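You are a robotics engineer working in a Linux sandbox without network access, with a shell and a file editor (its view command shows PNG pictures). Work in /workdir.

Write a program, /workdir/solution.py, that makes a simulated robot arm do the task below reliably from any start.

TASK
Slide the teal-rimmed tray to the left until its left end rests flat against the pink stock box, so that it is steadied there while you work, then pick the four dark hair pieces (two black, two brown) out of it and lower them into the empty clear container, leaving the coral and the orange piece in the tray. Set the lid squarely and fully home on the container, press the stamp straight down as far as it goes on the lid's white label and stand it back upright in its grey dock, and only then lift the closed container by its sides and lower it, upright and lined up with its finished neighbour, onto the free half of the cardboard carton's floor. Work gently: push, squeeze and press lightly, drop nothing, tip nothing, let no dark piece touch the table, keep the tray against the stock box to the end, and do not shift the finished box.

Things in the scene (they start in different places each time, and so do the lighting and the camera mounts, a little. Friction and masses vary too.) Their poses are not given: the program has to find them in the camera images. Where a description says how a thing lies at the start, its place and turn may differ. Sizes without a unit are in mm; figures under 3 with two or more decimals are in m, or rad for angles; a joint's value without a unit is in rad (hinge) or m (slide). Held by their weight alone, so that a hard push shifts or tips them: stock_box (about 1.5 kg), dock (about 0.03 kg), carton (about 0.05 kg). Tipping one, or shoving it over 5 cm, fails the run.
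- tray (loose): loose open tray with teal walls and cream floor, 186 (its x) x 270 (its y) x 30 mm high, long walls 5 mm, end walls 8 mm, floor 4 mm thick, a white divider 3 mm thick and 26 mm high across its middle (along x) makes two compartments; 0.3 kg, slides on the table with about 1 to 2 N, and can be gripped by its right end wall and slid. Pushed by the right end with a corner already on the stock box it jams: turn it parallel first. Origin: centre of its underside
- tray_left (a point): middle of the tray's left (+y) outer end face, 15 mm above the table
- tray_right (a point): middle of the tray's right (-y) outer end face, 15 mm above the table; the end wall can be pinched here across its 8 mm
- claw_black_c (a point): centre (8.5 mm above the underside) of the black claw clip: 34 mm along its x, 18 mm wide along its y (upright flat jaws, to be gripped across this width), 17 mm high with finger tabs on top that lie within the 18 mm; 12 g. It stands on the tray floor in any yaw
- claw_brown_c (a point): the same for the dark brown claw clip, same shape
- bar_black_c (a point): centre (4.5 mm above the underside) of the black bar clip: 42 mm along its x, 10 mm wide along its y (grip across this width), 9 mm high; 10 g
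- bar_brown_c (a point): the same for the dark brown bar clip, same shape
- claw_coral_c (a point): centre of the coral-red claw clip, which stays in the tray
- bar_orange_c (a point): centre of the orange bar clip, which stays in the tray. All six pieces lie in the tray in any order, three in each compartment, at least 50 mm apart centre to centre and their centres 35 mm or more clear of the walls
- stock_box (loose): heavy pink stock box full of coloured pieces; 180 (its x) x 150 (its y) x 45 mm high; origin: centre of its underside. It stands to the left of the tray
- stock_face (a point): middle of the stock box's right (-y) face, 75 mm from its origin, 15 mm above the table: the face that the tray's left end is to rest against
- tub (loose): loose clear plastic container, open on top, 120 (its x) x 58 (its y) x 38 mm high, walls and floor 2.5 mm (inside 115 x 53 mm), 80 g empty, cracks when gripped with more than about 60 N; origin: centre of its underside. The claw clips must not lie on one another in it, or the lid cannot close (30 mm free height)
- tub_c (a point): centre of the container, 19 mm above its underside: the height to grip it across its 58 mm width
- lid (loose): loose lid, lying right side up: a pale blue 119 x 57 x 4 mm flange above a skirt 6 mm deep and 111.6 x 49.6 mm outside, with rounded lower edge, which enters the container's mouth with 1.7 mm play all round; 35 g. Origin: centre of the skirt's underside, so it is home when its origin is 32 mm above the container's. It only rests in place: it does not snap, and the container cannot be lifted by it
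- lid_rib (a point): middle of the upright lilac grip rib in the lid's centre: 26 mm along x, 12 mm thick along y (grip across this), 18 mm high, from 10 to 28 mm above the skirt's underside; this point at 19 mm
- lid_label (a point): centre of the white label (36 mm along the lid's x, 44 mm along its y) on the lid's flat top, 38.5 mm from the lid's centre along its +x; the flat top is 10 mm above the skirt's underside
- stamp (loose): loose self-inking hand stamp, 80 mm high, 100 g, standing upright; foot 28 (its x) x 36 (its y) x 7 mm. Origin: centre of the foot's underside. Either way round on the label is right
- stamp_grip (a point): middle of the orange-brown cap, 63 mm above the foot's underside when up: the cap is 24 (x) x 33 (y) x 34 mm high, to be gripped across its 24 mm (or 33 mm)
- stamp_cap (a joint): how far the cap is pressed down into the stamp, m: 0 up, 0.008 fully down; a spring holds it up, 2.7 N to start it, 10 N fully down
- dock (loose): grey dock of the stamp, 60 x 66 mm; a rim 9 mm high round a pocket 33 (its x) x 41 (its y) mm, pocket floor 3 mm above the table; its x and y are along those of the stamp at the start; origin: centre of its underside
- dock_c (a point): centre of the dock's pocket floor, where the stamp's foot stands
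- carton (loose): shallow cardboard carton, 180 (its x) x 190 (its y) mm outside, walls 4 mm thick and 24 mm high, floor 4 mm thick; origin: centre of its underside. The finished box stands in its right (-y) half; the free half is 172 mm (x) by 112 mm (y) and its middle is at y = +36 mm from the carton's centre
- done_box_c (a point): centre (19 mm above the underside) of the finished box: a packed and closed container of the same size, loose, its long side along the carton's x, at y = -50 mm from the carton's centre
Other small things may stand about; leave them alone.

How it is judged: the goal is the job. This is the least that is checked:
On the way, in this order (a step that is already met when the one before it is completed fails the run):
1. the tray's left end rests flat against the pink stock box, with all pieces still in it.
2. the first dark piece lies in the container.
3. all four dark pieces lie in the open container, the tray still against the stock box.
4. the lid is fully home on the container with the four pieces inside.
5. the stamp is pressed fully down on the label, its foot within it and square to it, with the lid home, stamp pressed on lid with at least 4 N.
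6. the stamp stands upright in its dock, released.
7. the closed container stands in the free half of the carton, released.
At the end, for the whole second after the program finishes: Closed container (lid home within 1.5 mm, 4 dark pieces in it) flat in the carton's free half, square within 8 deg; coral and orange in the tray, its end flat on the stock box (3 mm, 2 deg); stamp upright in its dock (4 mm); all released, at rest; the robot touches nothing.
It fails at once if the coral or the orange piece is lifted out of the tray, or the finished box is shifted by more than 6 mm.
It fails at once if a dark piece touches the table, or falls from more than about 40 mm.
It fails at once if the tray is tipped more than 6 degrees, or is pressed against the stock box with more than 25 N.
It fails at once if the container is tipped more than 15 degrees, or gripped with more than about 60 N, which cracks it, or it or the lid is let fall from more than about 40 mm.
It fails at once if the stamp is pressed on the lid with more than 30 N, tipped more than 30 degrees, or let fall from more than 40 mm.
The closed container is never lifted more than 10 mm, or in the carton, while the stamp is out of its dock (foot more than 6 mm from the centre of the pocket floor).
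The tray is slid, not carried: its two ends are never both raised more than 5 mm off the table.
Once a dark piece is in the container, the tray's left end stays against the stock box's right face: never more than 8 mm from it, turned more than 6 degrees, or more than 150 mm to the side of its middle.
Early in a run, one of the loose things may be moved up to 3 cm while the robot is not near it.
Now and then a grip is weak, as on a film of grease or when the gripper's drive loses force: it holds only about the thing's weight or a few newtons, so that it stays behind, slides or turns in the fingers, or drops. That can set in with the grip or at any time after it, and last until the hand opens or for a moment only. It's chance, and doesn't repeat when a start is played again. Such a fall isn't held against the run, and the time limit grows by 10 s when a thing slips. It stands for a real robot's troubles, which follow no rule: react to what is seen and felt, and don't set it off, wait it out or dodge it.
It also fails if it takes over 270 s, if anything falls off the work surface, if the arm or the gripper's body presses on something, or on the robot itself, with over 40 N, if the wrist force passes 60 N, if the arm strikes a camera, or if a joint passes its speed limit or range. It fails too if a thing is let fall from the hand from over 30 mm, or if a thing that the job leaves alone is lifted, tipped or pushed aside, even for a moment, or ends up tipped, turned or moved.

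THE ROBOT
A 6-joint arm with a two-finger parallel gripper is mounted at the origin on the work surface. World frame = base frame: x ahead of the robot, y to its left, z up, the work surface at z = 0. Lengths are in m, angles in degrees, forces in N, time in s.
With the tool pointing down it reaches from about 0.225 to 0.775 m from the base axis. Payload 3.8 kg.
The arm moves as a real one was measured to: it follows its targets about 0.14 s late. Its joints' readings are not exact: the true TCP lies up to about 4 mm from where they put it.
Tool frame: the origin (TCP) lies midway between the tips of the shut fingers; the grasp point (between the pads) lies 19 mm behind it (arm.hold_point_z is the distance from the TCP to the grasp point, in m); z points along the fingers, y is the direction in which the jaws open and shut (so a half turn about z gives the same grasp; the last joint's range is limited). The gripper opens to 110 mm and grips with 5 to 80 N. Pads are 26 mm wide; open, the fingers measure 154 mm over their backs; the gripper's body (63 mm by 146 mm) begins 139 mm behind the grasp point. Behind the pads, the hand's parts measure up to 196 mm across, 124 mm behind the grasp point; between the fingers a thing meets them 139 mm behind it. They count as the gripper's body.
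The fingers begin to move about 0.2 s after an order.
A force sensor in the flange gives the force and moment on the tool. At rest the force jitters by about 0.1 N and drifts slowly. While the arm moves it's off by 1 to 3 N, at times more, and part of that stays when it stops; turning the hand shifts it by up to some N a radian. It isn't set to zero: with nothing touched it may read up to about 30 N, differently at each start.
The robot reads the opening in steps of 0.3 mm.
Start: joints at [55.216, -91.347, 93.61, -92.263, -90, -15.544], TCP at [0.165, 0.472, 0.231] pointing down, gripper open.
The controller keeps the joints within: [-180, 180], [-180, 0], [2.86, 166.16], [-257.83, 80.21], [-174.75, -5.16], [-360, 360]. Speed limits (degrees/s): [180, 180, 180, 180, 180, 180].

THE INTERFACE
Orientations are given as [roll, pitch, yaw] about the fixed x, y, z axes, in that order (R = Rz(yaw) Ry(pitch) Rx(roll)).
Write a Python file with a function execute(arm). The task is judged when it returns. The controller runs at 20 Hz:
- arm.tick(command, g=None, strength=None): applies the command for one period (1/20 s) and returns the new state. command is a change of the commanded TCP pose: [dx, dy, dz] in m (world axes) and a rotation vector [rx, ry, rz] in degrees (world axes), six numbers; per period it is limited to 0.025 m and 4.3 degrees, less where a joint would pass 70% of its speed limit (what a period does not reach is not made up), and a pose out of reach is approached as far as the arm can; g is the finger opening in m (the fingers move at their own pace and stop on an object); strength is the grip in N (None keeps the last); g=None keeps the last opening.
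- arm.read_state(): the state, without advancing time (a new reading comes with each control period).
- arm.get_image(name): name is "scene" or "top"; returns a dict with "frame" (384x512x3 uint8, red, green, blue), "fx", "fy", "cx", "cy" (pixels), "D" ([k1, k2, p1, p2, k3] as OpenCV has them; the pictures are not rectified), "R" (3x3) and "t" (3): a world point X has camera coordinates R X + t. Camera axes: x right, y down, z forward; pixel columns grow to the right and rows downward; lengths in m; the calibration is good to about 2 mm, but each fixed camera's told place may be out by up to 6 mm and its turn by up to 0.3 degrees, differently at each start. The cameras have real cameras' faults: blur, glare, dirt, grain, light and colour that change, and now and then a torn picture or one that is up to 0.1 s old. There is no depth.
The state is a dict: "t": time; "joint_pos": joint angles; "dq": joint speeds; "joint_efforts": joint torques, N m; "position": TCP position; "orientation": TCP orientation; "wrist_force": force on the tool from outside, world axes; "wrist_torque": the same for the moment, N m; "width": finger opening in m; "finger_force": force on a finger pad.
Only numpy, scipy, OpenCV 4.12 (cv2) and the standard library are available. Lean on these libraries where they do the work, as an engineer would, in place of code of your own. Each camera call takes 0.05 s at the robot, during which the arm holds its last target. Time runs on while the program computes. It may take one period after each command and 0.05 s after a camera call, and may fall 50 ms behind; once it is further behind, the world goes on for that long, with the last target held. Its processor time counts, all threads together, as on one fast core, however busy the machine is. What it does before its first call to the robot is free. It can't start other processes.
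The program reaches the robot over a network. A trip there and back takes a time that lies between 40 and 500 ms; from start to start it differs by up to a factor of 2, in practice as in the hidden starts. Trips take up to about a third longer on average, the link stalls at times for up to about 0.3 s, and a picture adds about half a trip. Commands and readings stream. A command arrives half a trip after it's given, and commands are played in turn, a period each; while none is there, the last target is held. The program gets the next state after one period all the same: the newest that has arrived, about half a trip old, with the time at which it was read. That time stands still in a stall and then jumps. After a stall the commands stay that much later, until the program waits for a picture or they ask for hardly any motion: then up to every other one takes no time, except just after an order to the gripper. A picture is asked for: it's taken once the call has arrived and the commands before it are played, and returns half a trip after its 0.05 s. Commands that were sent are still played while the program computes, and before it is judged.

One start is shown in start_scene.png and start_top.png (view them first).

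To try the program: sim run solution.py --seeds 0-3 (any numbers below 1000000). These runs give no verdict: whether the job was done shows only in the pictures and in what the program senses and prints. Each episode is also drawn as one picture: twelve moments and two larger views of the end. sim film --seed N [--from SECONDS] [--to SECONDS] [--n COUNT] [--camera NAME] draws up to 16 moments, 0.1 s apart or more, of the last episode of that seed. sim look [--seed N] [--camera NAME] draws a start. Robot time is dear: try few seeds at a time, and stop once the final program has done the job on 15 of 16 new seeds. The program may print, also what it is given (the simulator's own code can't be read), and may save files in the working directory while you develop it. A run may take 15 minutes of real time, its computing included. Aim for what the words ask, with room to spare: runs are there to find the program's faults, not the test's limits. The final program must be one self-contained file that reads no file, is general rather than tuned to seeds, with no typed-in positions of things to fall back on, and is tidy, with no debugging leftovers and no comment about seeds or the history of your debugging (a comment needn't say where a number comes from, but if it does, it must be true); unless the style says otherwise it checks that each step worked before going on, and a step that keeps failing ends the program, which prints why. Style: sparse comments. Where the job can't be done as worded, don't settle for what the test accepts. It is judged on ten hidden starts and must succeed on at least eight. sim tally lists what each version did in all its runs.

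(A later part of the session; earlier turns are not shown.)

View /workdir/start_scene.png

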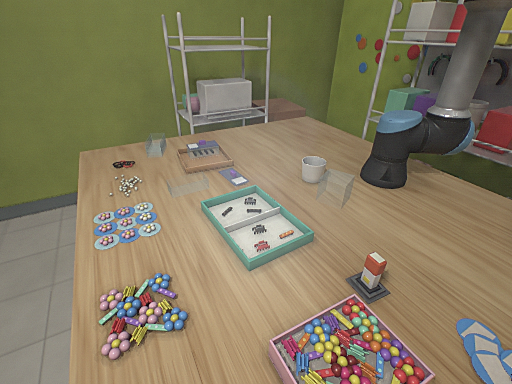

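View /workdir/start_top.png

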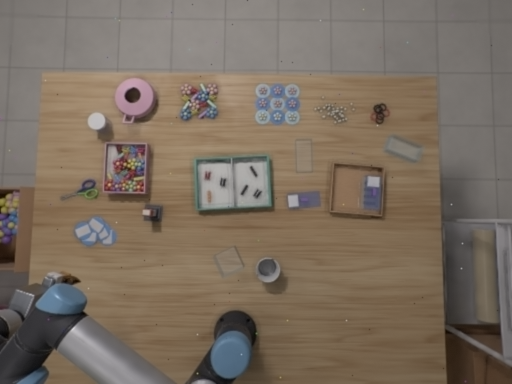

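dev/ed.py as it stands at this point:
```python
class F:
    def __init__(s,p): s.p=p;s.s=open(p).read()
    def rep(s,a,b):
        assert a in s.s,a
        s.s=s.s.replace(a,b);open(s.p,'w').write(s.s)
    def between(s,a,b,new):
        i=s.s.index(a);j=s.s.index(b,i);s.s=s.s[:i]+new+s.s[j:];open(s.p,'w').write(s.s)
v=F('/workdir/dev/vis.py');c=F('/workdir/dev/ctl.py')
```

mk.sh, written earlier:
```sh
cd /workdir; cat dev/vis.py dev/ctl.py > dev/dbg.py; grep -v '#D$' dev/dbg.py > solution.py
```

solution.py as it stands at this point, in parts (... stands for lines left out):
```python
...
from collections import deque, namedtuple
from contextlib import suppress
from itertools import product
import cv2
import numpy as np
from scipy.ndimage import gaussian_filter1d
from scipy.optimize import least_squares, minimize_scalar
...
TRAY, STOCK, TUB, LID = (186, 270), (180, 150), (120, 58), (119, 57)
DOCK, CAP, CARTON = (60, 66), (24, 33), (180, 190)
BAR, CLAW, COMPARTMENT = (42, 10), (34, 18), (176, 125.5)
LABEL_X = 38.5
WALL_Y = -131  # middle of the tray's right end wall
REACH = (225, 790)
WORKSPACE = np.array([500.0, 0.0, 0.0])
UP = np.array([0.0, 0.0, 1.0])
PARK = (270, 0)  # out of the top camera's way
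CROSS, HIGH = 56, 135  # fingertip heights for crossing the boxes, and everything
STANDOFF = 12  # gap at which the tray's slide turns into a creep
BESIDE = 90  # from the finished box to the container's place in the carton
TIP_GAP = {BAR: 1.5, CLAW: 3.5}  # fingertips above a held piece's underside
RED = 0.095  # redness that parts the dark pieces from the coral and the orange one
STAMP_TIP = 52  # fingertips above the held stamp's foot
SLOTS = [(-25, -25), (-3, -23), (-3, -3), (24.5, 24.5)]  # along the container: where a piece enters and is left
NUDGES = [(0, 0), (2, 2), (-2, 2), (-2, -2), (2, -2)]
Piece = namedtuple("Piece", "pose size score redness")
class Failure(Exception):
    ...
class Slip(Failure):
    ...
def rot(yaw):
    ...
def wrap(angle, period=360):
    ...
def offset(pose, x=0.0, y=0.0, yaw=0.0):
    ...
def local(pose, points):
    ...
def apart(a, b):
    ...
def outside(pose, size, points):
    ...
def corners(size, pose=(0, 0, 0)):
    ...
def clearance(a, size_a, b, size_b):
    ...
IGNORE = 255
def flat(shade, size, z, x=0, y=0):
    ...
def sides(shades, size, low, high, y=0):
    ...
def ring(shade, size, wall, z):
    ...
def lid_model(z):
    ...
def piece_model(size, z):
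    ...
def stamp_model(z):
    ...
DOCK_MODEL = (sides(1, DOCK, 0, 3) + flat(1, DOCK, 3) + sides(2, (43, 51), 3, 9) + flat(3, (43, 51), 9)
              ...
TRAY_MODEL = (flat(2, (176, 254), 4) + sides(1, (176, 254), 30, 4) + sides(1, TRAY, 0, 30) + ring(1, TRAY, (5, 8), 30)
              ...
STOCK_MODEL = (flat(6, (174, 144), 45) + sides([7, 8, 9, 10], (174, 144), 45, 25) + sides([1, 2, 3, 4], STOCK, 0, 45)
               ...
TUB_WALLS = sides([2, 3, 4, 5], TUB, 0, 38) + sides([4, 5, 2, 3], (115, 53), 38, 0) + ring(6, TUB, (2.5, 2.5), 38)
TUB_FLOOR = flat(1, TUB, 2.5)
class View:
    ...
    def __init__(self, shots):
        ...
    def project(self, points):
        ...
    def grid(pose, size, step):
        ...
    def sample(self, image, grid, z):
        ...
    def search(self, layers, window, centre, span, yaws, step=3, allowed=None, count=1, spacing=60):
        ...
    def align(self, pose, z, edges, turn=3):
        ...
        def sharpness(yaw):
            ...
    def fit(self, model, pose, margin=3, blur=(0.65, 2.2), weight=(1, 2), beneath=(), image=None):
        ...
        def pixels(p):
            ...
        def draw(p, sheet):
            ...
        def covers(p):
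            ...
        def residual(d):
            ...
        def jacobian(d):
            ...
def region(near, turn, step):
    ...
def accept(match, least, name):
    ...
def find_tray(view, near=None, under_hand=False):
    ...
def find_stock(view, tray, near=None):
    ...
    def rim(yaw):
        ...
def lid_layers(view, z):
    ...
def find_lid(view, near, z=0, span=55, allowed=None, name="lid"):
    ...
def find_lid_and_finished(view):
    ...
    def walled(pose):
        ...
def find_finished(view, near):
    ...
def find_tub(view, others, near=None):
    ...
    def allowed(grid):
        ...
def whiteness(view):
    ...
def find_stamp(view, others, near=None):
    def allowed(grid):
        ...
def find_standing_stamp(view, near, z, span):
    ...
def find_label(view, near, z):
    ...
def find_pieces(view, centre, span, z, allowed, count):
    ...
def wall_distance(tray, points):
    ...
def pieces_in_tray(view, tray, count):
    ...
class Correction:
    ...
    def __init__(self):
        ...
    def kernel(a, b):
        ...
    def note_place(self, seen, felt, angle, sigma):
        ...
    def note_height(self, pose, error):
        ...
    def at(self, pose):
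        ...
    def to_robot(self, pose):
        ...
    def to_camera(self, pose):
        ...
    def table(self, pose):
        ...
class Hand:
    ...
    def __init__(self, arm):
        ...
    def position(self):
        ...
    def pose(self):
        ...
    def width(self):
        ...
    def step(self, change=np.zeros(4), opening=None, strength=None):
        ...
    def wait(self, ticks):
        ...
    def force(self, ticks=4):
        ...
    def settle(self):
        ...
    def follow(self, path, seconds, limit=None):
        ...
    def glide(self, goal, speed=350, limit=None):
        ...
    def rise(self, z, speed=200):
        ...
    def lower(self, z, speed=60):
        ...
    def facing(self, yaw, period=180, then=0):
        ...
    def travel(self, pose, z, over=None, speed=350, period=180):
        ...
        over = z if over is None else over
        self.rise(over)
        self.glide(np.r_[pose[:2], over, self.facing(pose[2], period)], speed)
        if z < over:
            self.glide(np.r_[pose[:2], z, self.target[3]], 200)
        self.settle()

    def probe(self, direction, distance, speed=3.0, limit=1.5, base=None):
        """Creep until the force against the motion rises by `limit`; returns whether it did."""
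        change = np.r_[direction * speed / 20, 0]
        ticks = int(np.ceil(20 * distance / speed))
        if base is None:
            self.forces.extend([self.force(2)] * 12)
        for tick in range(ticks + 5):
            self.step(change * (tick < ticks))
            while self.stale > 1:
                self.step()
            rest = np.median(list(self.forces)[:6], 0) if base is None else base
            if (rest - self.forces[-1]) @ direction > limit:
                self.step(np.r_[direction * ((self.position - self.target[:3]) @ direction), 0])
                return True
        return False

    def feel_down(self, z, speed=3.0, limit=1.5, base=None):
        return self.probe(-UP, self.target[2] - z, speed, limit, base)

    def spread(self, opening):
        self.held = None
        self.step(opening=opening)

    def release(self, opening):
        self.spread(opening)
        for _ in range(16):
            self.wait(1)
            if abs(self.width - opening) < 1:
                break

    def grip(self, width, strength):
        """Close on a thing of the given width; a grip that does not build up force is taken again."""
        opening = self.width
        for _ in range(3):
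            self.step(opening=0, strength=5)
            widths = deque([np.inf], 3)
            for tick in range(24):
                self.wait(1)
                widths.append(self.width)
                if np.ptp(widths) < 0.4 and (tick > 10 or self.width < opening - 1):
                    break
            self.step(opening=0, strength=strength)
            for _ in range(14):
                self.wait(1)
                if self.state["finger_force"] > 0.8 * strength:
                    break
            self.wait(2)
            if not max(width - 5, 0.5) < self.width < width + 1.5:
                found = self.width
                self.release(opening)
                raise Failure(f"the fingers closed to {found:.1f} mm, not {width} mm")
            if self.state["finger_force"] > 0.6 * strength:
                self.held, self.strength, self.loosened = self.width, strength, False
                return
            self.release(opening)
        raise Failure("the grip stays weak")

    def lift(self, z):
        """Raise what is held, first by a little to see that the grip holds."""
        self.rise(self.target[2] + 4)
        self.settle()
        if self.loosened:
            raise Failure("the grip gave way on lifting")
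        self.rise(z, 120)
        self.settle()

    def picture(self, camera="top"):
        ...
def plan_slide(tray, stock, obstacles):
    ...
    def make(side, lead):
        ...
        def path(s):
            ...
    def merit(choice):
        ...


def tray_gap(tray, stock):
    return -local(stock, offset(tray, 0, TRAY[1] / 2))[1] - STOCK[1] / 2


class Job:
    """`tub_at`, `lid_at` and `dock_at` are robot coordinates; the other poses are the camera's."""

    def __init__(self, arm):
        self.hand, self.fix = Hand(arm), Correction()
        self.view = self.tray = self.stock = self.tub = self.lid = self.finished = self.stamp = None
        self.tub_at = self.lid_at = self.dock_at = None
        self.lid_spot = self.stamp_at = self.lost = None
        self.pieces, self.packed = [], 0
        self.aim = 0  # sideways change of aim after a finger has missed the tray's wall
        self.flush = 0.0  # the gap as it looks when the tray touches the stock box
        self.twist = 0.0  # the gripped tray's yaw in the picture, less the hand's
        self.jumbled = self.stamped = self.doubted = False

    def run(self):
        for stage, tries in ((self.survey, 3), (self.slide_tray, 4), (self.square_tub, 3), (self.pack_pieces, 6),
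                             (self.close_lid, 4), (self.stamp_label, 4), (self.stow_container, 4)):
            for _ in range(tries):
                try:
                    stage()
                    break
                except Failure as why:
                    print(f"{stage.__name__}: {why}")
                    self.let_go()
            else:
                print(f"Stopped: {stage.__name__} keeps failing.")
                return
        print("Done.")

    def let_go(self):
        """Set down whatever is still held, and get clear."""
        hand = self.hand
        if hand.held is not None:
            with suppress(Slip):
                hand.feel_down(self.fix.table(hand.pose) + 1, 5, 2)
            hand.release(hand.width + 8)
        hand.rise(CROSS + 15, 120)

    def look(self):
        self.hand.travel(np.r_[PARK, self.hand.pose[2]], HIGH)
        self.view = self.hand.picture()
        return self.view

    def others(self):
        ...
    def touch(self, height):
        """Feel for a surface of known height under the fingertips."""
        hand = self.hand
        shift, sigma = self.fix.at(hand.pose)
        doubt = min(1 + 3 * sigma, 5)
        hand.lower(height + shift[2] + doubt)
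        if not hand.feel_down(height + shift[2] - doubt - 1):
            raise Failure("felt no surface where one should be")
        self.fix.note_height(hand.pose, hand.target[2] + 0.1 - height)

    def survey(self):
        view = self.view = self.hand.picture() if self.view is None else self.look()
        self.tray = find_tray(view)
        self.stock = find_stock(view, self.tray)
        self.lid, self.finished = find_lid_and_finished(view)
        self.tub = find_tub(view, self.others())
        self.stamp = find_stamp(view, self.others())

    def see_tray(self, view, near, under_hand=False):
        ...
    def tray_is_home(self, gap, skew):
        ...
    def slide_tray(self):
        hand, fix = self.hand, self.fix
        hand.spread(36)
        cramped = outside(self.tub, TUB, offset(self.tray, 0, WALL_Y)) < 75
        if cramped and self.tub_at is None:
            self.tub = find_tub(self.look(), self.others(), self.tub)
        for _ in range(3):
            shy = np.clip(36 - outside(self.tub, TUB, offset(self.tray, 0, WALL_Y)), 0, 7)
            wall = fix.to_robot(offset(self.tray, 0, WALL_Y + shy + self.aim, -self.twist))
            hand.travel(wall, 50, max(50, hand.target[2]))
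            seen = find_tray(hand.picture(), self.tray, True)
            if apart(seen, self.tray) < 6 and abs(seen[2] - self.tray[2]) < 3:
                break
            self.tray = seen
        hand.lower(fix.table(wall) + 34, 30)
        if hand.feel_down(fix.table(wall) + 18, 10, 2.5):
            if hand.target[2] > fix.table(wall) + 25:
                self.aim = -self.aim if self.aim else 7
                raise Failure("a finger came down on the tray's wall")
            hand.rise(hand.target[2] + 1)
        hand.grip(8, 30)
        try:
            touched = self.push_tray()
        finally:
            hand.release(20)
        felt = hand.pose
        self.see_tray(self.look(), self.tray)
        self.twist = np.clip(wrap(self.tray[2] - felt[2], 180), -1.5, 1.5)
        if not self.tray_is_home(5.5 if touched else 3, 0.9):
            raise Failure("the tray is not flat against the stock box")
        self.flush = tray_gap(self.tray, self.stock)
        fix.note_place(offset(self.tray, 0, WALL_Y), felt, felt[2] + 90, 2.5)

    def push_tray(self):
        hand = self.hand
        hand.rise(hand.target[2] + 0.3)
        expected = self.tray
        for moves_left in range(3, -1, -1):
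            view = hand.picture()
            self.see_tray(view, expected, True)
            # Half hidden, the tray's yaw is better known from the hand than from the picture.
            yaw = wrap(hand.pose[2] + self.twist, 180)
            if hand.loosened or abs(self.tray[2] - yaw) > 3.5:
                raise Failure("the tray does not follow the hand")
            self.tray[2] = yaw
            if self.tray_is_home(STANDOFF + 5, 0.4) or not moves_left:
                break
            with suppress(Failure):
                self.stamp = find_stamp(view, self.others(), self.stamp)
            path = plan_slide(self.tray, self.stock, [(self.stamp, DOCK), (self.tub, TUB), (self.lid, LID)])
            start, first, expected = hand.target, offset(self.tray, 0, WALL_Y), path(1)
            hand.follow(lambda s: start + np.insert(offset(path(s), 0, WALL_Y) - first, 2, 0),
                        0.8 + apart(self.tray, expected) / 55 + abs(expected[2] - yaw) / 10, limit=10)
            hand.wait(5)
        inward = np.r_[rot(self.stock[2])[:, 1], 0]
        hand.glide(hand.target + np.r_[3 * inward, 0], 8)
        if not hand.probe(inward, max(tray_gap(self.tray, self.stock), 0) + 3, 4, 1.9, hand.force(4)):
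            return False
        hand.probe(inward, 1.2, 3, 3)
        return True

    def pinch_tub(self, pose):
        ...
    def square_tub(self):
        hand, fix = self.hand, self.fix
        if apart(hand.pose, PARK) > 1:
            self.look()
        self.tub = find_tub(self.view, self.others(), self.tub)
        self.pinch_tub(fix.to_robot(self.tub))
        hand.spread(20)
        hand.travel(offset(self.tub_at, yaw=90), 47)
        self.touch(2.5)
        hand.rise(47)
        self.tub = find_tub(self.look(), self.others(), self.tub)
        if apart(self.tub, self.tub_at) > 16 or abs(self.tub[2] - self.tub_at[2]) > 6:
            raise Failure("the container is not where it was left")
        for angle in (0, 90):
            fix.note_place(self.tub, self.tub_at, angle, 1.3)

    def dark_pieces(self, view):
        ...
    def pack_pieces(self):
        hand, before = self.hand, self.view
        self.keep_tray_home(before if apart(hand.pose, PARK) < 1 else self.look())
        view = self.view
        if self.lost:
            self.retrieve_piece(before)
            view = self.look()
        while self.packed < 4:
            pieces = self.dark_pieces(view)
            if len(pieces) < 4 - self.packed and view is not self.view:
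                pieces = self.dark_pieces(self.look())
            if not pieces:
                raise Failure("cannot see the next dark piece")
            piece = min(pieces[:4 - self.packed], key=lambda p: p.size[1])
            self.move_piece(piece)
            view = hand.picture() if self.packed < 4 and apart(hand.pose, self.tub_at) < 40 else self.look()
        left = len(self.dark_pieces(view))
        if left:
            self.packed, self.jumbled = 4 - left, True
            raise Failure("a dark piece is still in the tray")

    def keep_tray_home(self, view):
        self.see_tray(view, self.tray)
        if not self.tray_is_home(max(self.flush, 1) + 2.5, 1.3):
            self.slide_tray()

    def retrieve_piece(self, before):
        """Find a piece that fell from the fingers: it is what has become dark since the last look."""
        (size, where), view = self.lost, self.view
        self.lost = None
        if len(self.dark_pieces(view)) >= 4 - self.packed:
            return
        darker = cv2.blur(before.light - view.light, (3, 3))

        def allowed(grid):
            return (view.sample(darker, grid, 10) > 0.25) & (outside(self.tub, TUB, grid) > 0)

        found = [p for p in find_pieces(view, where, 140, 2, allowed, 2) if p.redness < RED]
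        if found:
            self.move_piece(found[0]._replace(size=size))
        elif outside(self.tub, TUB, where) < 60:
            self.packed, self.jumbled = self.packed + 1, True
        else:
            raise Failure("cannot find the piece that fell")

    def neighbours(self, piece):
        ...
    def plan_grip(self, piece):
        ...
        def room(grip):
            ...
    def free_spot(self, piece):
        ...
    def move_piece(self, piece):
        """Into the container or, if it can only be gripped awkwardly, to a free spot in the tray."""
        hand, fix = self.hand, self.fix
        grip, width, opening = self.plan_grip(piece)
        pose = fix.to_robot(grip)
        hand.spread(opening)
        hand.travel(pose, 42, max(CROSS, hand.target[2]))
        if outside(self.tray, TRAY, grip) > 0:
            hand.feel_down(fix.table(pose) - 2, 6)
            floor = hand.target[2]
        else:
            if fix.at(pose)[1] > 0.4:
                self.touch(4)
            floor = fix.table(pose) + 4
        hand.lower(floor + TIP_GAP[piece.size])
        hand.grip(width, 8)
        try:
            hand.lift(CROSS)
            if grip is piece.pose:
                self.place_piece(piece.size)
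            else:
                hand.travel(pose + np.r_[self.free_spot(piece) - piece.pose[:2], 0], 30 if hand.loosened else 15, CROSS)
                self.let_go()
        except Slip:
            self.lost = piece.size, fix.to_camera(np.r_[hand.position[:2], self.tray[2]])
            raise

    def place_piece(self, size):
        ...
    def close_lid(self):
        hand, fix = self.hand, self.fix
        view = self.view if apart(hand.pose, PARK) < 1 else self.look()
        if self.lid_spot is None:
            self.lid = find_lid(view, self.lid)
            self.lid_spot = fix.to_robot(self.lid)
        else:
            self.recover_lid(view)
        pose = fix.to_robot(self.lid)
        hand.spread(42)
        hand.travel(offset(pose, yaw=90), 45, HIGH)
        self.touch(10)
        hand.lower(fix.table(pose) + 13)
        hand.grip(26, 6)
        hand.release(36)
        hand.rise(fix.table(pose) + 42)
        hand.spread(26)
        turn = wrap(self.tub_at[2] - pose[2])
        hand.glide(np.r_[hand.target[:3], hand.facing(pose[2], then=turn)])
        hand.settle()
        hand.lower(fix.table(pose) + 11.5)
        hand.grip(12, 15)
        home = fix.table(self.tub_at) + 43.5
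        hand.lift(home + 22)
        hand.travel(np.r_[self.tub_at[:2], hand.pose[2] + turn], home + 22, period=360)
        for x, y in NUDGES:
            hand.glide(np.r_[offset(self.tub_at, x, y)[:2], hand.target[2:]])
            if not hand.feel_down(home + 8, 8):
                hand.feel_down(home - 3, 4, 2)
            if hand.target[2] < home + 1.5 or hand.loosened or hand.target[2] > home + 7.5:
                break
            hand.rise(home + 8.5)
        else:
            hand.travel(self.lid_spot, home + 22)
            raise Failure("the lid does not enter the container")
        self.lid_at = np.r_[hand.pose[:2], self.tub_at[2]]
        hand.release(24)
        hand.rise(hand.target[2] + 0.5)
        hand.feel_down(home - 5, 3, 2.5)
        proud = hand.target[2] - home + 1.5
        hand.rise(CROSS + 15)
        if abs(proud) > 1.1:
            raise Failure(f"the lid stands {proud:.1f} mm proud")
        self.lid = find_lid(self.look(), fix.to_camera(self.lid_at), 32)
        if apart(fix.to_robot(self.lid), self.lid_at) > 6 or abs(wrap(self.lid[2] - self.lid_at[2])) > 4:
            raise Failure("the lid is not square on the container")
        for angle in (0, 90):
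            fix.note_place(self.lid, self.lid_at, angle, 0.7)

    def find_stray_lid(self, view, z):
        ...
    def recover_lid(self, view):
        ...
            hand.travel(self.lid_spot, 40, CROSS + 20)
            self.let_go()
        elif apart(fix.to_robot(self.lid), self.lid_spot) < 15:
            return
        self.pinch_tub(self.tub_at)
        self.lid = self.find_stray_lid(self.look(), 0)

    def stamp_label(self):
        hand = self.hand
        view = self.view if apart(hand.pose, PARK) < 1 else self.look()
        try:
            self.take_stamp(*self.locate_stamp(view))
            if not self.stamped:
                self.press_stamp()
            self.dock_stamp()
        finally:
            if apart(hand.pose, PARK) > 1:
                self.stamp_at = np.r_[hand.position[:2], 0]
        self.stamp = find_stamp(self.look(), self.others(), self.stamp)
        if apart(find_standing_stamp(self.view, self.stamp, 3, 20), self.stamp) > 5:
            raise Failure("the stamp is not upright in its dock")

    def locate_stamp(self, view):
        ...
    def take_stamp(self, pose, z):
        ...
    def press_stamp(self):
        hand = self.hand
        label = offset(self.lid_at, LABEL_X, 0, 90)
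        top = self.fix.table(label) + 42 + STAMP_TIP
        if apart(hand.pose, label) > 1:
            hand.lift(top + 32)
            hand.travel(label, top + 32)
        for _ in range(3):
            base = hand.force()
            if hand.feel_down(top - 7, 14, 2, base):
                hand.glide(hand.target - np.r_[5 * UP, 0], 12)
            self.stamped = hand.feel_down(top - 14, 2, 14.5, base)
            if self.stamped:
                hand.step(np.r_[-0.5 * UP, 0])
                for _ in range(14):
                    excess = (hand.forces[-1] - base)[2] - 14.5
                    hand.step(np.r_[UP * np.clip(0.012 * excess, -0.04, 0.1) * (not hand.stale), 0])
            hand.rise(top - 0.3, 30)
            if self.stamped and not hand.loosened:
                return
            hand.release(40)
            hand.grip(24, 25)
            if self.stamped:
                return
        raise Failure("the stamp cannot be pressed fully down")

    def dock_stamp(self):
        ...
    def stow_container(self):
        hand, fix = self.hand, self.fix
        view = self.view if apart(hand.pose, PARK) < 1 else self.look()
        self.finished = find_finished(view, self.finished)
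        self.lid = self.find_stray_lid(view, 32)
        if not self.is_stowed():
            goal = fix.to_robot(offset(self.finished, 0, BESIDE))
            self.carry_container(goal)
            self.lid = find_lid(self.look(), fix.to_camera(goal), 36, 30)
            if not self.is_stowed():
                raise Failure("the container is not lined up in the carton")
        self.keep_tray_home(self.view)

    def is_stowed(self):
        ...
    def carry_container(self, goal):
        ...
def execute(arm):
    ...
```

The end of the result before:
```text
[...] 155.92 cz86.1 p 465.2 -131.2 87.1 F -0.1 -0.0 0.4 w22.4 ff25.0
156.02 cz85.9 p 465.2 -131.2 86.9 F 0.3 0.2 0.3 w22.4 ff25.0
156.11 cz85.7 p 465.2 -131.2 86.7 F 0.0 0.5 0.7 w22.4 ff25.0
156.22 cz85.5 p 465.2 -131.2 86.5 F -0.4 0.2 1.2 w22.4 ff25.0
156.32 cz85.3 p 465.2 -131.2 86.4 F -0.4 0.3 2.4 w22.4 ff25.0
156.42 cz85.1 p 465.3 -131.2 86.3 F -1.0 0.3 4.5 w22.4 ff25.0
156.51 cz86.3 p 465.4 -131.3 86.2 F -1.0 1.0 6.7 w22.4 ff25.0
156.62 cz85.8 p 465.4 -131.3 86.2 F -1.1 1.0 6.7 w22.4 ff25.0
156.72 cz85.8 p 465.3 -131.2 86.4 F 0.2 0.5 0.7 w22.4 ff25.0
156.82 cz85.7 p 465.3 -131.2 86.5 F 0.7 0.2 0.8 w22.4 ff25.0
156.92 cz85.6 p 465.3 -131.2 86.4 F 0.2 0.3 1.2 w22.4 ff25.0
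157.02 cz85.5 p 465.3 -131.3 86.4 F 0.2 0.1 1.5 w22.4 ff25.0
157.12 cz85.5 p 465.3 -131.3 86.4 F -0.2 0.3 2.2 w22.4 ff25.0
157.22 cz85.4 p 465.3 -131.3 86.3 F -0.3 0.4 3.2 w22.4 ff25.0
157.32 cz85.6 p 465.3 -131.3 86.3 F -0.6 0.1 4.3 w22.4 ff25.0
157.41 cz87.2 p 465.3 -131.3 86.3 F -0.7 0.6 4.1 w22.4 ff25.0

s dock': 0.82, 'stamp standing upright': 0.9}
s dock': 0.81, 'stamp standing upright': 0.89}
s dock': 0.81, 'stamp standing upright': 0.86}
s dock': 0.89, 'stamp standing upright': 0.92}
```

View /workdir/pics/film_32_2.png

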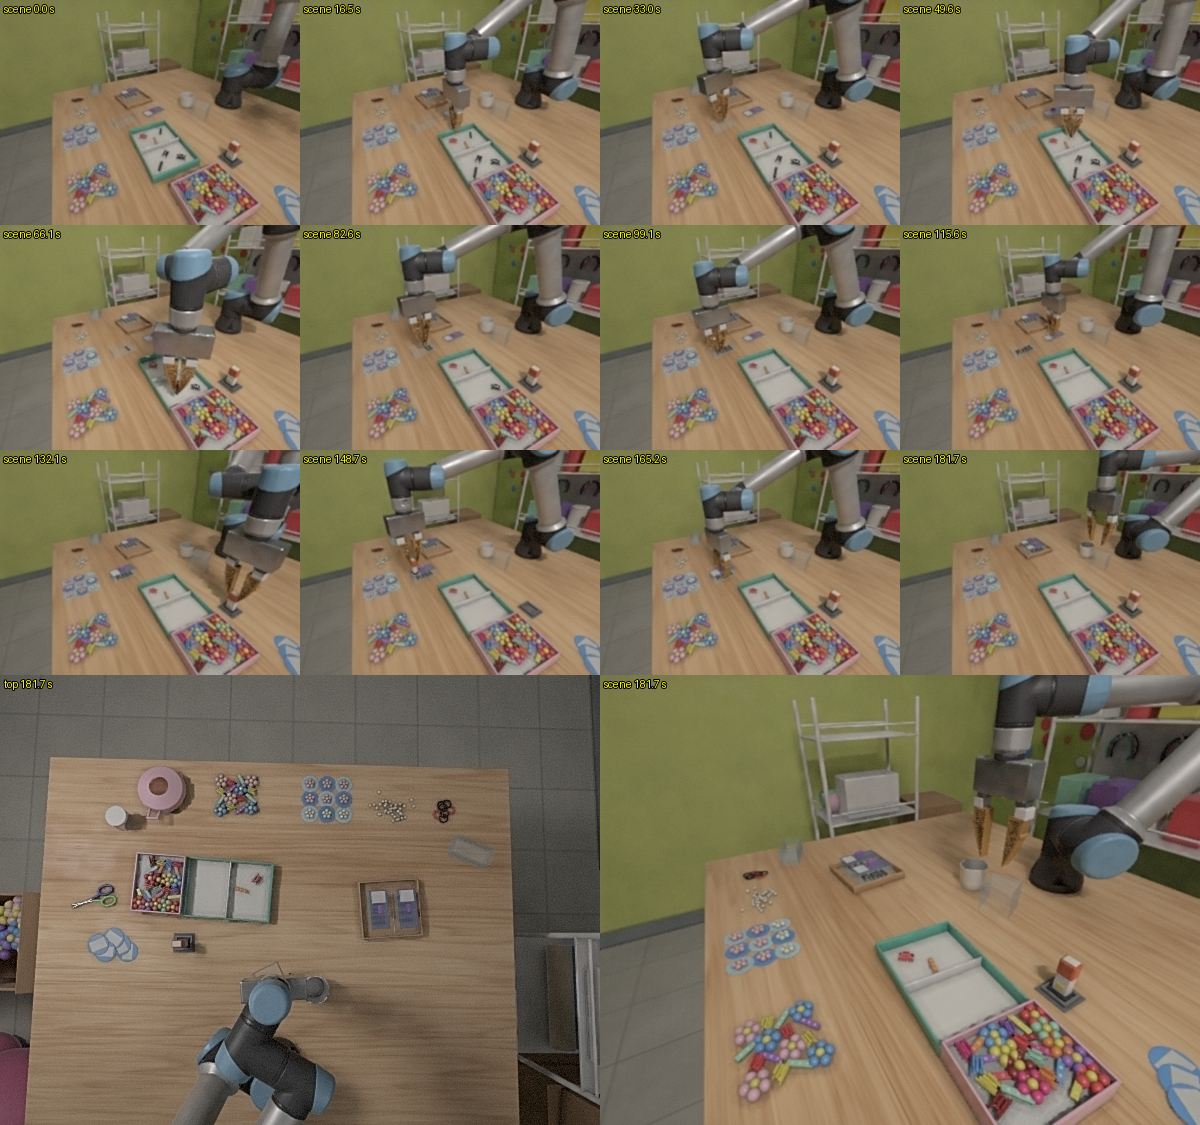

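```bash
cd /workdir/dev; python3 - <<'E'
from ed import *
c.rep("speed=3.0, limit=1.5, base=None):\n        \"\"\"Creep","speed=3.0, limit=1.5, base=None, ease=True):\n        \"\"\"Creep")
c.rep("self.step(np.r_[direction * ((self.position - self.target[:3]) @ direction), 0])","self.step(np.r_[ease * direction * ((self.position - self.target[:3]) @ direction), 0])")
c.rep('''        self.rise(self.target[2] + 4)
        self.settle()
        if self.loosened:
''','''        start = self.target[2]
        self.rise(start + 4)
        self.settle()
        if self.loosened:
            self.feel_down(start, 5)
            self.release(self.width + 8)
''')
c.between("            self.stamped = hand.feel_down","        raise Failure(\"the stamp cannot",'''            self.stamped = hand.probe(-UP, hand.target[2] - top + 14, 2, 13.8, base, ease=False)
            for _ in range(10):
                hand.step(np.r_[0.05 * UP * ((hand.forces[-1] - base)[2] > 19), 0])
            log("stamp press", hand.target[2] - top, hand.forces[-1] - base)  #D
            if self.stamped and not hand.loosened:
                hand.rise(hand.target[2] + 9, 30)
                return
            for _ in range(45):
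                if (hand.forces[-1] - base)[2] > 3.5:
                    hand.step(np.r_[0.25 * UP, 0])
            hand.release(40)
            hand.lower(top)
            hand.grip(24, 25)
            if self.stamped:
                return
''')
c.rep("                    self.let_go()\n            else:","                    self.let_go()\n                    self.look()\n            else:")
c.rep("        view = self.view if apart(hand.pose, PARK) < 1 else self.look()\n        if self.lid_spot","        if self.lid_spot")
c.rep("self.lid = find_lid(view, self.lid)\n","self.lid = find_lid(self.view, self.lid)\n");c.rep("self.recover_lid(view)","self.recover_lid(self.view)")
c.between("    def stamp_label","        self.stamp = find_stamp(self.look()",'''    def stamp_label(self):
        pose, z = self.locate_stamp(self.view)
        try:
            self.take_stamp(pose, z)
            if not self.stamped:
                self.press_stamp()
            self.dock_stamp()
        finally:
            self.stamp_at = np.r_[self.hand.position[:2], 0]
''')
c.rep('''        hand, fix = self.hand, self.fix
        view = self.view if apart(hand.pose, PARK) < 1 else self.look()
        self.finished''','''        view, fix = self.view, self.fix
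        self.finished''')
c.rep("        if apart(hand.pose, PARK) > 1:\n            self.look()\n","")
c.rep("        view = self.view = self.hand.picture() if self.view is None else self.look()\n","        view = self.view\n")
c.rep("        self.view = self.tray = self.stock","        self.view = self.hand.picture()\n        self.tray = self.stock")
c.rep('''"""`tub_at`, `lid_at` and `dock_at` are robot coordinates; the other poses are the camera's."""''','''"""Every stage starts from a clear view. Poses named `*_at` and `lid_spot` are in robot coordinates."""''')
c.rep("        hand.spread(36)\n        cramped","        hand.spread(36)\n        if apart(hand.pose, PARK) < 1:\n            self.see_tray(self.view, self.tray)\n        cramped")
c.rep("np.clip(wrap(self.tray[2] - felt[2], 180), -1.5, 1.5)","(self.twist + np.clip(wrap(self.tray[2] - felt[2], 180), -2, 2)) / 2")
c.rep("5.5 if touched","6.5 if touched")
c.rep("0.4) or not moves_left:","0.4) or self.packed or not moves_left:")
c.rep("""        hand.glide(hand.target + np.r_[3 * inward, 0], 8)
        if not hand.probe(inward, max(tray_gap(self.tray, self.stock), 0) + 3,""","""        gap = max(tray_gap(self.tray, self.stock), 0)
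        hand.glide(hand.target + np.r_[np.clip(gap - 6, 0, 3) * inward, 0], 8)
        if not hand.probe(inward, gap + 3,""")
c.between("        hand, before = self.hand, self.view","        while self.packed < 4",'''        hand = self.hand
        self.keep_tray_home()
        if self.lost:
            self.retrieve_piece(*self.lost)
            self.lost = None
        view = self.view
''')
c.rep("def keep_tray_home(self, view):\n        self.see_tray(view,","def keep_tray_home(self):\n        self.see_tray(self.view,");c.rep("self.keep_tray_home(self.view)","self.keep_tray_home()")
c.rep("def retrieve_piece(self, before)","def retrieve_piece(self, size, where, before)")
c.rep("        (size, where), view = self.lost, self.view\n        self.lost = None\n","        view = self.view\n")
c.rep("self.move_piece(found[0]._replace(size=size))\n","self.move_piece(found[0]._replace(size=size))\n            self.look()\n")
c.rep("            self.lost = piece.size, fix.to_camera(np.r_[hand.position[:2], self.tray[2]])\n","            self.lost = piece.size, fix.to_camera(np.r_[hand.position[:2], self.tray[2]]), self.view\n            self.wary = True\n")
c.rep("self.jumbled = self.stamped","self.wary = self.jumbled = self.stamped")
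c.between("        pose = fix.to_robot(grip)\n","        try:\n            hand.lift(CROSS)",'''        pose = fix.to_robot(offset(grip, *NUDGES[self.blocked % len(NUDGES)]))
        hand.spread(opening)
        hand.travel(pose, 42, max(CROSS, hand.target[2]))
        if outside(self.tray, TRAY, piece.pose) > 0:
            hand.feel_down(fix.table(pose) - 2, 6)
            floor = hand.target[2]
        else:
            if self.wary or opening < width + 12:
                hand.lower(fix.table(pose) + 25)
                if hand.feel_down(fix.table(pose) + 8, 7, 2):
                    self.blocked += 1
                    raise Failure("something is in the fingers' way")
            if fix.at(pose)[1] > 0.4:
                self.touch(4)
            floor = fix.table(pose) + 4
        hand.lower(floor + TIP_GAP[piece.size])
        # A claw clip that has fallen on its side can look like a bar.
        hand.grip(width, 8, 9 if self.wary else 1.5)
        self.blocked = 0
''')
c.rep("def grip(self, width, strength):","def grip(self, width, strength, wider=1.5):");c.rep("< width + 1.5:","< width + wider:")
c.rep("self.pieces, self.packed = [], 0","self.pieces, self.packed, self.blocked = [], 0, 0")
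E
cd ..; sh dev/mk.sh; cat > dev/inj.py <<'E'

_step=Hand.step; _init=Job.__init__; J=[]
def init(s,arm): _init(s,arm); J.append(s)
Job.__init__=init
def step(h,change=np.zeros(4),opening=None,strength=None):
    if J and h.held is not None and FAULTS and not getattr(h,'inj',0) and FAULTS[0](J[0],h):
        FAULTS.pop(0); h.inj=7; opening=h.width+5; log('INJECT',h.target)
    elif getattr(h,'inj',0):
        h.inj-=1
        if opening is not None: h.inj=0
        elif h.inj==0: opening=0
    _step(h,change,opening,strength)
Hand.step=step
E
mk(){ cat dev/dbg.py dev/inj.py > dev/f$1.py; echo "FAULTS=[$2]" >> dev/f$1.py; }
mk A "lambda j,h: j.packed==1 and h.target[2]>55 and np.linalg.norm(h.target[:2]-h.position[:2])>1, lambda j,h: j.packed==2 and apart(h.pose,j.tub_at)<30 and h.target[2]<45"
mk B "lambda j,h: j.lid_spot is not None and 9<h.held<12 and apart(h.pose,j.tub_at)<40, lambda j,h: j.stamped and h.target[2]>97"
mk C "lambda j,h: j.dock_at is not None and apart(h.pose,j.lid_at)<45 and h.target[2]<93, lambda j,h: j.stamped and h.held>50 and h.target[2]>14"
for k in A:8 B:9 C:10; do sim run dev/f${k%:*}.py --seeds ${k#*:}; done > dev/log3;  grep -v '== \| tray \|hover\|twist\| touch ' dev/log3 | cut -c1-170
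```

```text
seed 8: ran (240.84 s, 8.03 s of it while the program computed)
  peaks (forces smoothed over 0.04 s; joint_speed as a share of its limit): {'wrist_N': 16.35, 'joint_speed': 0.62}
  printed:
    0.5 seen [567.9 105.   -1.9] [543.5 381.3   2.3] [ 639.  -136.6  351.2] [ 461.5 -400.4   -2.9] [ 443.6 -137.9  -10.6] [357.5 284.2  -7.7] [0.76, 0.45, 0.93, 0.76, 0.8
    11.3 grip 8 30 5.7 30.0
    23.8 failure
    32.1 grip 8 30 6.03 29.94
    44.0 fix [ 0.  -0.2  0. ]
    44.0 tub [ 443.6 -138.   -10.5]
    48.9 grip 2.5 6 1.68 6.0
    53.4 grip 58 6 56.95 6.0
    62.5 tub [ 445.  -140.3  -10.3] [-1.4  2.1 -0.3]
    62.5 pieces [(10, 0.98, 0.01), (18, 0.95, 0.01), (18, 0.95, 0.17), (10, 0.95, 0.01), (18, 0.94, 0.01), (10, 0.83, 0.2)]
    70.4 grip 10 8 9.71 0.56
    71.5 grip 10 8 8.04 8.0
    78.7 set down False -0.29
    80.4 pieces [(18, 0.95, 0.16), (18, 0.94, 0.01), (18, 0.94, 0.01), (10, 0.94, 0.01), (18, 0.85, 0.23)]
    84.4 grip 10 8 8.04 8.0
    85.8 INJECT [637.1  90.3  56.  -18.1]
    86.2 LOOSENED 8.04 11.73 0.0
    86.6 failure
    pack_pieces: it slipped out of the fingers
    89.5 pieces [(18, 0.97, 0.17), (18, 0.95, 0.01), (18, 0.93, 0.01), (10, 0.87, 0.17)]
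    89.5 retrieve [571.7  10.9   1.4] [Piece(pose=array([610.4,  60. ,   1. ]), size=(42, 10), score=0.9177640080451965, redness=np.float32(-0.048915647))]
    97.2 grip 42 8 36.52 8.0
    97.7 failure
    pack_pieces: the fingers closed to 36.5 mm, not 42 mm
    101.4 pieces [(18, 0.96, 0.17), (18, 0.95, 0.01), (18, 0.93, 0.01), (10, 0.81, 0.19)]
    101.4 retrieve [571.7  10.9   1.4] [Piece(pose=array([610.1,  59.5,   1. ]), size=(42, 10), score=0.9422838687896729, redness=np.float32(-0.04916666))]
    109.1 grip 42 8 37.19 8.0
    110.4 regrasp [-0.2 11.  90. ]
    118.2 pieces [(18, 0.96, 0.17), (10, 0.95, 0.01), (18, 0.95, 0.01), (18, 0.93, 0.01), (10, 0.79, 0.18)]
    125.5 grip 10 8 8.04 8.0
    133.5 set down False -0.42
    135.2 pieces [(18, 0.95, 0.16), (18, 0.95, 0.01), (18, 0.95, 0.01), (10, 0.84, 0.25)]
    141.7 grip 18 8 15.75 8.0
    145.2 INJECT [ 440.7 -137.6   43.3 -100.5]
    145.5 LOOSENED 15.75 17.75 1.15
    145.9 failure
    pack_pieces: it slipped out of the fingers
    148.8 pieces [(18, 0.95, 0.16), (18, 0.95, 0.01), (10, 0.78, 0.18)]
    148.8 retrieve [ 441.9 -139.2    1.3] []
    148.8 pieces [(18, 0.95, 0.16), (18, 0.95, 0.01), (10, 0.78, 0.18)]
    156.2 grip 18 8 15.75 8.0
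    164.2 set down False -0.2
    168.1 pieces [(18, 0.95, 0.16), (10, 0.79, 0.18)]
    168.1 lid [ 638.8 -136.6  351.2]
    174.4 grip 26 6 24.46 6.0
    178.9 grip 12 15 10.38 15.0
    186.1 lid down 0 0 -0.41
    187.7 lid proud -0.54
    190.5 lid seen [-0.6  0.3] 1.08
    190.5 stamp [357.8 284.3  -8. ]
    194.5 grip 33 8 32.5 8.0
    199.1 grip 24 25 22.45 24.99
    206.0 stamp contact -0.0
    209.5 stamp press -9.5 [-2.6  1.9 17.1]
    217.0 dock 0 0 -0.56
    220.5 stamp [357.6 284.   -8.2] [0.  0.  0.6] {'tray': 0.78, 'stock box': 0.48, 'lid': 0.84, 'finished box': 0.76, 'container': 0.81, 'stamp in its dock': 0.88, 'stam
    225.9 grip 58 18 56.95 17.97
    227.8 label [-6. -4.  0.] 4.6
    234.7 stowed 0.35
    239.0 final [ 0.4 90.5] -0.58 [ 0.   0.  -0.1]
    Done.
    239.0 id 81185
seed 8 drawn, picture: /workdir/pics/film_33_8.png
1 run
seed 9: ran (267.11 s, 5.67 s of it while the program computed)
  peaks (forces smoothed over 0.04 s; joint_speed as a share of its limit): {'wrist_N': 15.54, 'joint_speed': 0.45}
  printed:
    0.6 seen [653.   95.5   4.6] [587.6 402.1   2.6] [ 405.9 -238.   194.7] [ 539.2 -460.4    2.1] [ 603.  -132.1   -8.9] [367.8 370.3 -10.3] [0.76, 0.45, 0.9, 0.8, 0.88,
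    11.8 grip 8 30 5.7 30.0
    24.6 fix [ 0.1 -2.1  0. ]
    24.6 tub [ 602.2 -132.3   -8.7]
    29.5 grip 2.5 6 1.68 6.0
    34.1 grip 58 6 56.95 6.0
    43.9 tub [ 610.3 -130.5   -8.1] [-8.  -3.9 -0.5]
    43.9 pieces [(10, 0.97, -0.0), (18, 0.96, -0.01), (10, 0.94, -0.01), (18, 0.93, 0.17), (10, 0.93, 0.2), (18, 0.92, -0.02)]
    51.4 grip 10 8 9.71 0.77
    52.6 grip 10 8 8.04 8.0
    59.6 set down False -0.19
    61.7 pieces [(18, 0.96, -0.01), (10, 0.95, -0.01), (18, 0.93, 0.16), (18, 0.92, -0.02), (10, 0.91, 0.2)]
    67.8 grip 10 8 8.04 8.0
    76.9 set down False -0.06
    78.9 pieces [(18, 0.96, -0.02), (18, 0.93, 0.17), (18, 0.92, -0.02), (10, 0.91, 0.2)]
    82.7 grip 18 8 15.75 8.0
    89.5 set down False -0.26
    91.4 pieces [(18, 0.94, 0.16), (18, 0.92, -0.02), (10, 0.91, 0.2)]
    95.8 grip 18 8 15.75 8.0
    103.3 set down False -0.09
    108.0 pieces [(18, 0.94, 0.17), (10, 0.93, 0.19)]
    108.0 lid [ 405.5 -238.2  194.8]
    114.4 grip 26 6 24.46 6.0
    119.3 grip 12 15 10.38 15.0
    123.0 INJECT [ 568.5 -152.1   66.5 -214.6]
    123.5 LOOSENED 10.38 13.4 0.0
    123.9 failure
    close_lid: it slipped out of the fingers
    136.0 grip 12 15 10.38 14.96
    150.1 grip 2.5 6 1.34 6.0
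    154.9 grip 58 6 56.95 6.0
    159.1 lid [ 405.9 -236.9   15.1]
    165.1 grip 26 6 24.46 6.0
    169.8 grip 12 15 10.38 15.0
    177.4 lid down 0 0 0.05
    179.3 lid proud -0.23
    182.9 lid seen [-1.6  1.6] -0.86
    182.9 stamp [367.7 370.3 -11.1]
    187.4 grip 33 8 32.5 8.0
    192.2 grip 24 25 22.45 24.75
    199.6 stamp contact 0.31
    203.3 stamp press -9.59 [-3.1  2.  17. ]
    203.9 INJECT [ 640.4 -140.2   97.5 -278.7]
    204.3 LOOSENED 22.45 24.46 2.03
    205.2 failure
    stamp_label: the grip gave way on lifting
    212.7 grip 33 8 32.5 8.0
    217.5 grip 24 25 22.45 24.99
    225.0 dock 0 0 -0.46
    228.9 stamp [367.8 369.8 -10. ] [  0.3  -0.1 182.9] {'tray': 0.78, 'stock box': 0.42, 'lid': 0.9, 'finished box': 0.8, 'container': 0.85, 'stamp in its dock': 0.71, '
    234.9 grip 58 18 56.95 17.99
    237.4 label [10.  4.  0.] 19.98
    237.4 failure
    stow_container: the container did not rise with the hand
    250.3 grip 58 18 56.95 17.99
    252.7 label [10.  2.  0.] 21.94
    260.2 stowed 0.46
    265.2 final [ 0.8 91.2] -0.75 [0.1 0.1 0.2]
    Done.
    265.2 id 40635
seed 9 drawn, picture: /workdir/pics/film_34_9.png
1 run
seed 10: ran (191.31 s, 5.17 s of it while the program computed)
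  peaks (forces smoothed over 0.04 s; joint_speed as a share of its limit): {'wrist_N': 15.75, 'joint_speed': 0.58}
  printed:
    0.5 seen [551.9  98.7   3.4] [568.5 368.6  -3.3] [ 430.1 -150.8   -3.7] [ 493.4 -384.5    3.7] [ 626.2 -130.9   -3.1] [360.  282.5  -4. ] [0.75, 0.46, 0.87, 0.8, 0.86
    11.6 grip 8 30 5.7 30.0
    23.6 fix [-0.1 -1.1  0. ]
    23.6 tub [ 626.1 -131.7   -2.5]
    28.7 grip 2.5 6 1.68 6.0
    33.1 grip 58 6 56.95 6.0
    42.6 tub [ 626.5 -132.2   -2.4] [-0.5 -0.7 -0.1]
    42.6 pieces [(18, 0.96, -0.0), (10, 0.95, -0.0), (10, 0.94, 0.0), (18, 0.92, -0.01), (10, 0.92, 0.22), (18, 0.86, 0.15)]
    49.6 grip 10 8 8.04 8.0
    56.1 set down False -0.15
    57.8 pieces [(18, 0.96, -0.01), (10, 0.94, 0.0), (10, 0.92, 0.21), (18, 0.92, -0.01), (18, 0.86, 0.15)]
    62.7 grip 10 8 8.04 8.0
    70.3 set down False -0.18
    72.0 pieces [(18, 0.96, -0.01), (10, 0.92, 0.21), (18, 0.92, -0.01), (18, 0.86, 0.16)]
    75.9 grip 18 8 15.75 8.0
    82.4 set down False 0.25
    84.1 pieces [(10, 0.92, 0.22), (18, 0.91, -0.01), (18, 0.86, 0.15)]
    88.0 grip 18 8 15.75 7.99
    94.9 set down False -0.06
    99.5 pieces [(10, 0.92, 0.22), (18, 0.86, 0.15)]
    99.5 lid [ 416.8 -140.1   -5.6]
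    105.5 grip 26 6 24.46 6.0
    110.6 grip 12 15 12.06 0.93
    111.7 grip 12 15 10.38 15.0
    118.9 lid down 0 0 0.04
    120.6 lid proud -0.28
    124.0 lid seen [-1.6  1.6] -0.58
    124.0 stamp [359.8 282.3  -3.8]
    128.1 grip 33 8 32.5 8.0
    133.0 grip 24 25 22.45 24.89
    139.8 INJECT [ 664.4 -134.5   92.9 -452.5]
    139.9 stamp contact -0.16
    140.1 LOOSENED 22.45 24.46 0.94
    144.9 stamp press -12.66 [-4.1  1.  16.6]
    148.5 grip 24 25 22.45 25.0
    155.9 dock 0 0 -0.3
    159.4 stamp [360.  282.4  -3.4] [  0.3  -0.7 182.3] {'tray': 0.83, 'stock box': 0.51, 'lid': 0.91, 'finished box': 0.8, 'container': 0.87, 'stamp in its dock': 0.84, 
    164.9 grip 58 18 56.95 18.0
    165.5 INJECT [ 625.7 -132.4   14.1 -363.1]
    165.8 LOOSENED 56.95 59.3 0.0
    166.7 failure
    stow_container: the grip gave way on lifting
    176.0 grip 58 18 56.95 18.0
    177.9 label [6. 0. 0.] -7.88
    185.1 stowed 0.17
    189.4 final [ 0.8 92.7] -0.19 [ 0.  -0.2  0.3]
    Done.
    189.4 id 76790
seed 10 drawn, picture: /workdir/pics/film_35_10.png
1 run
```

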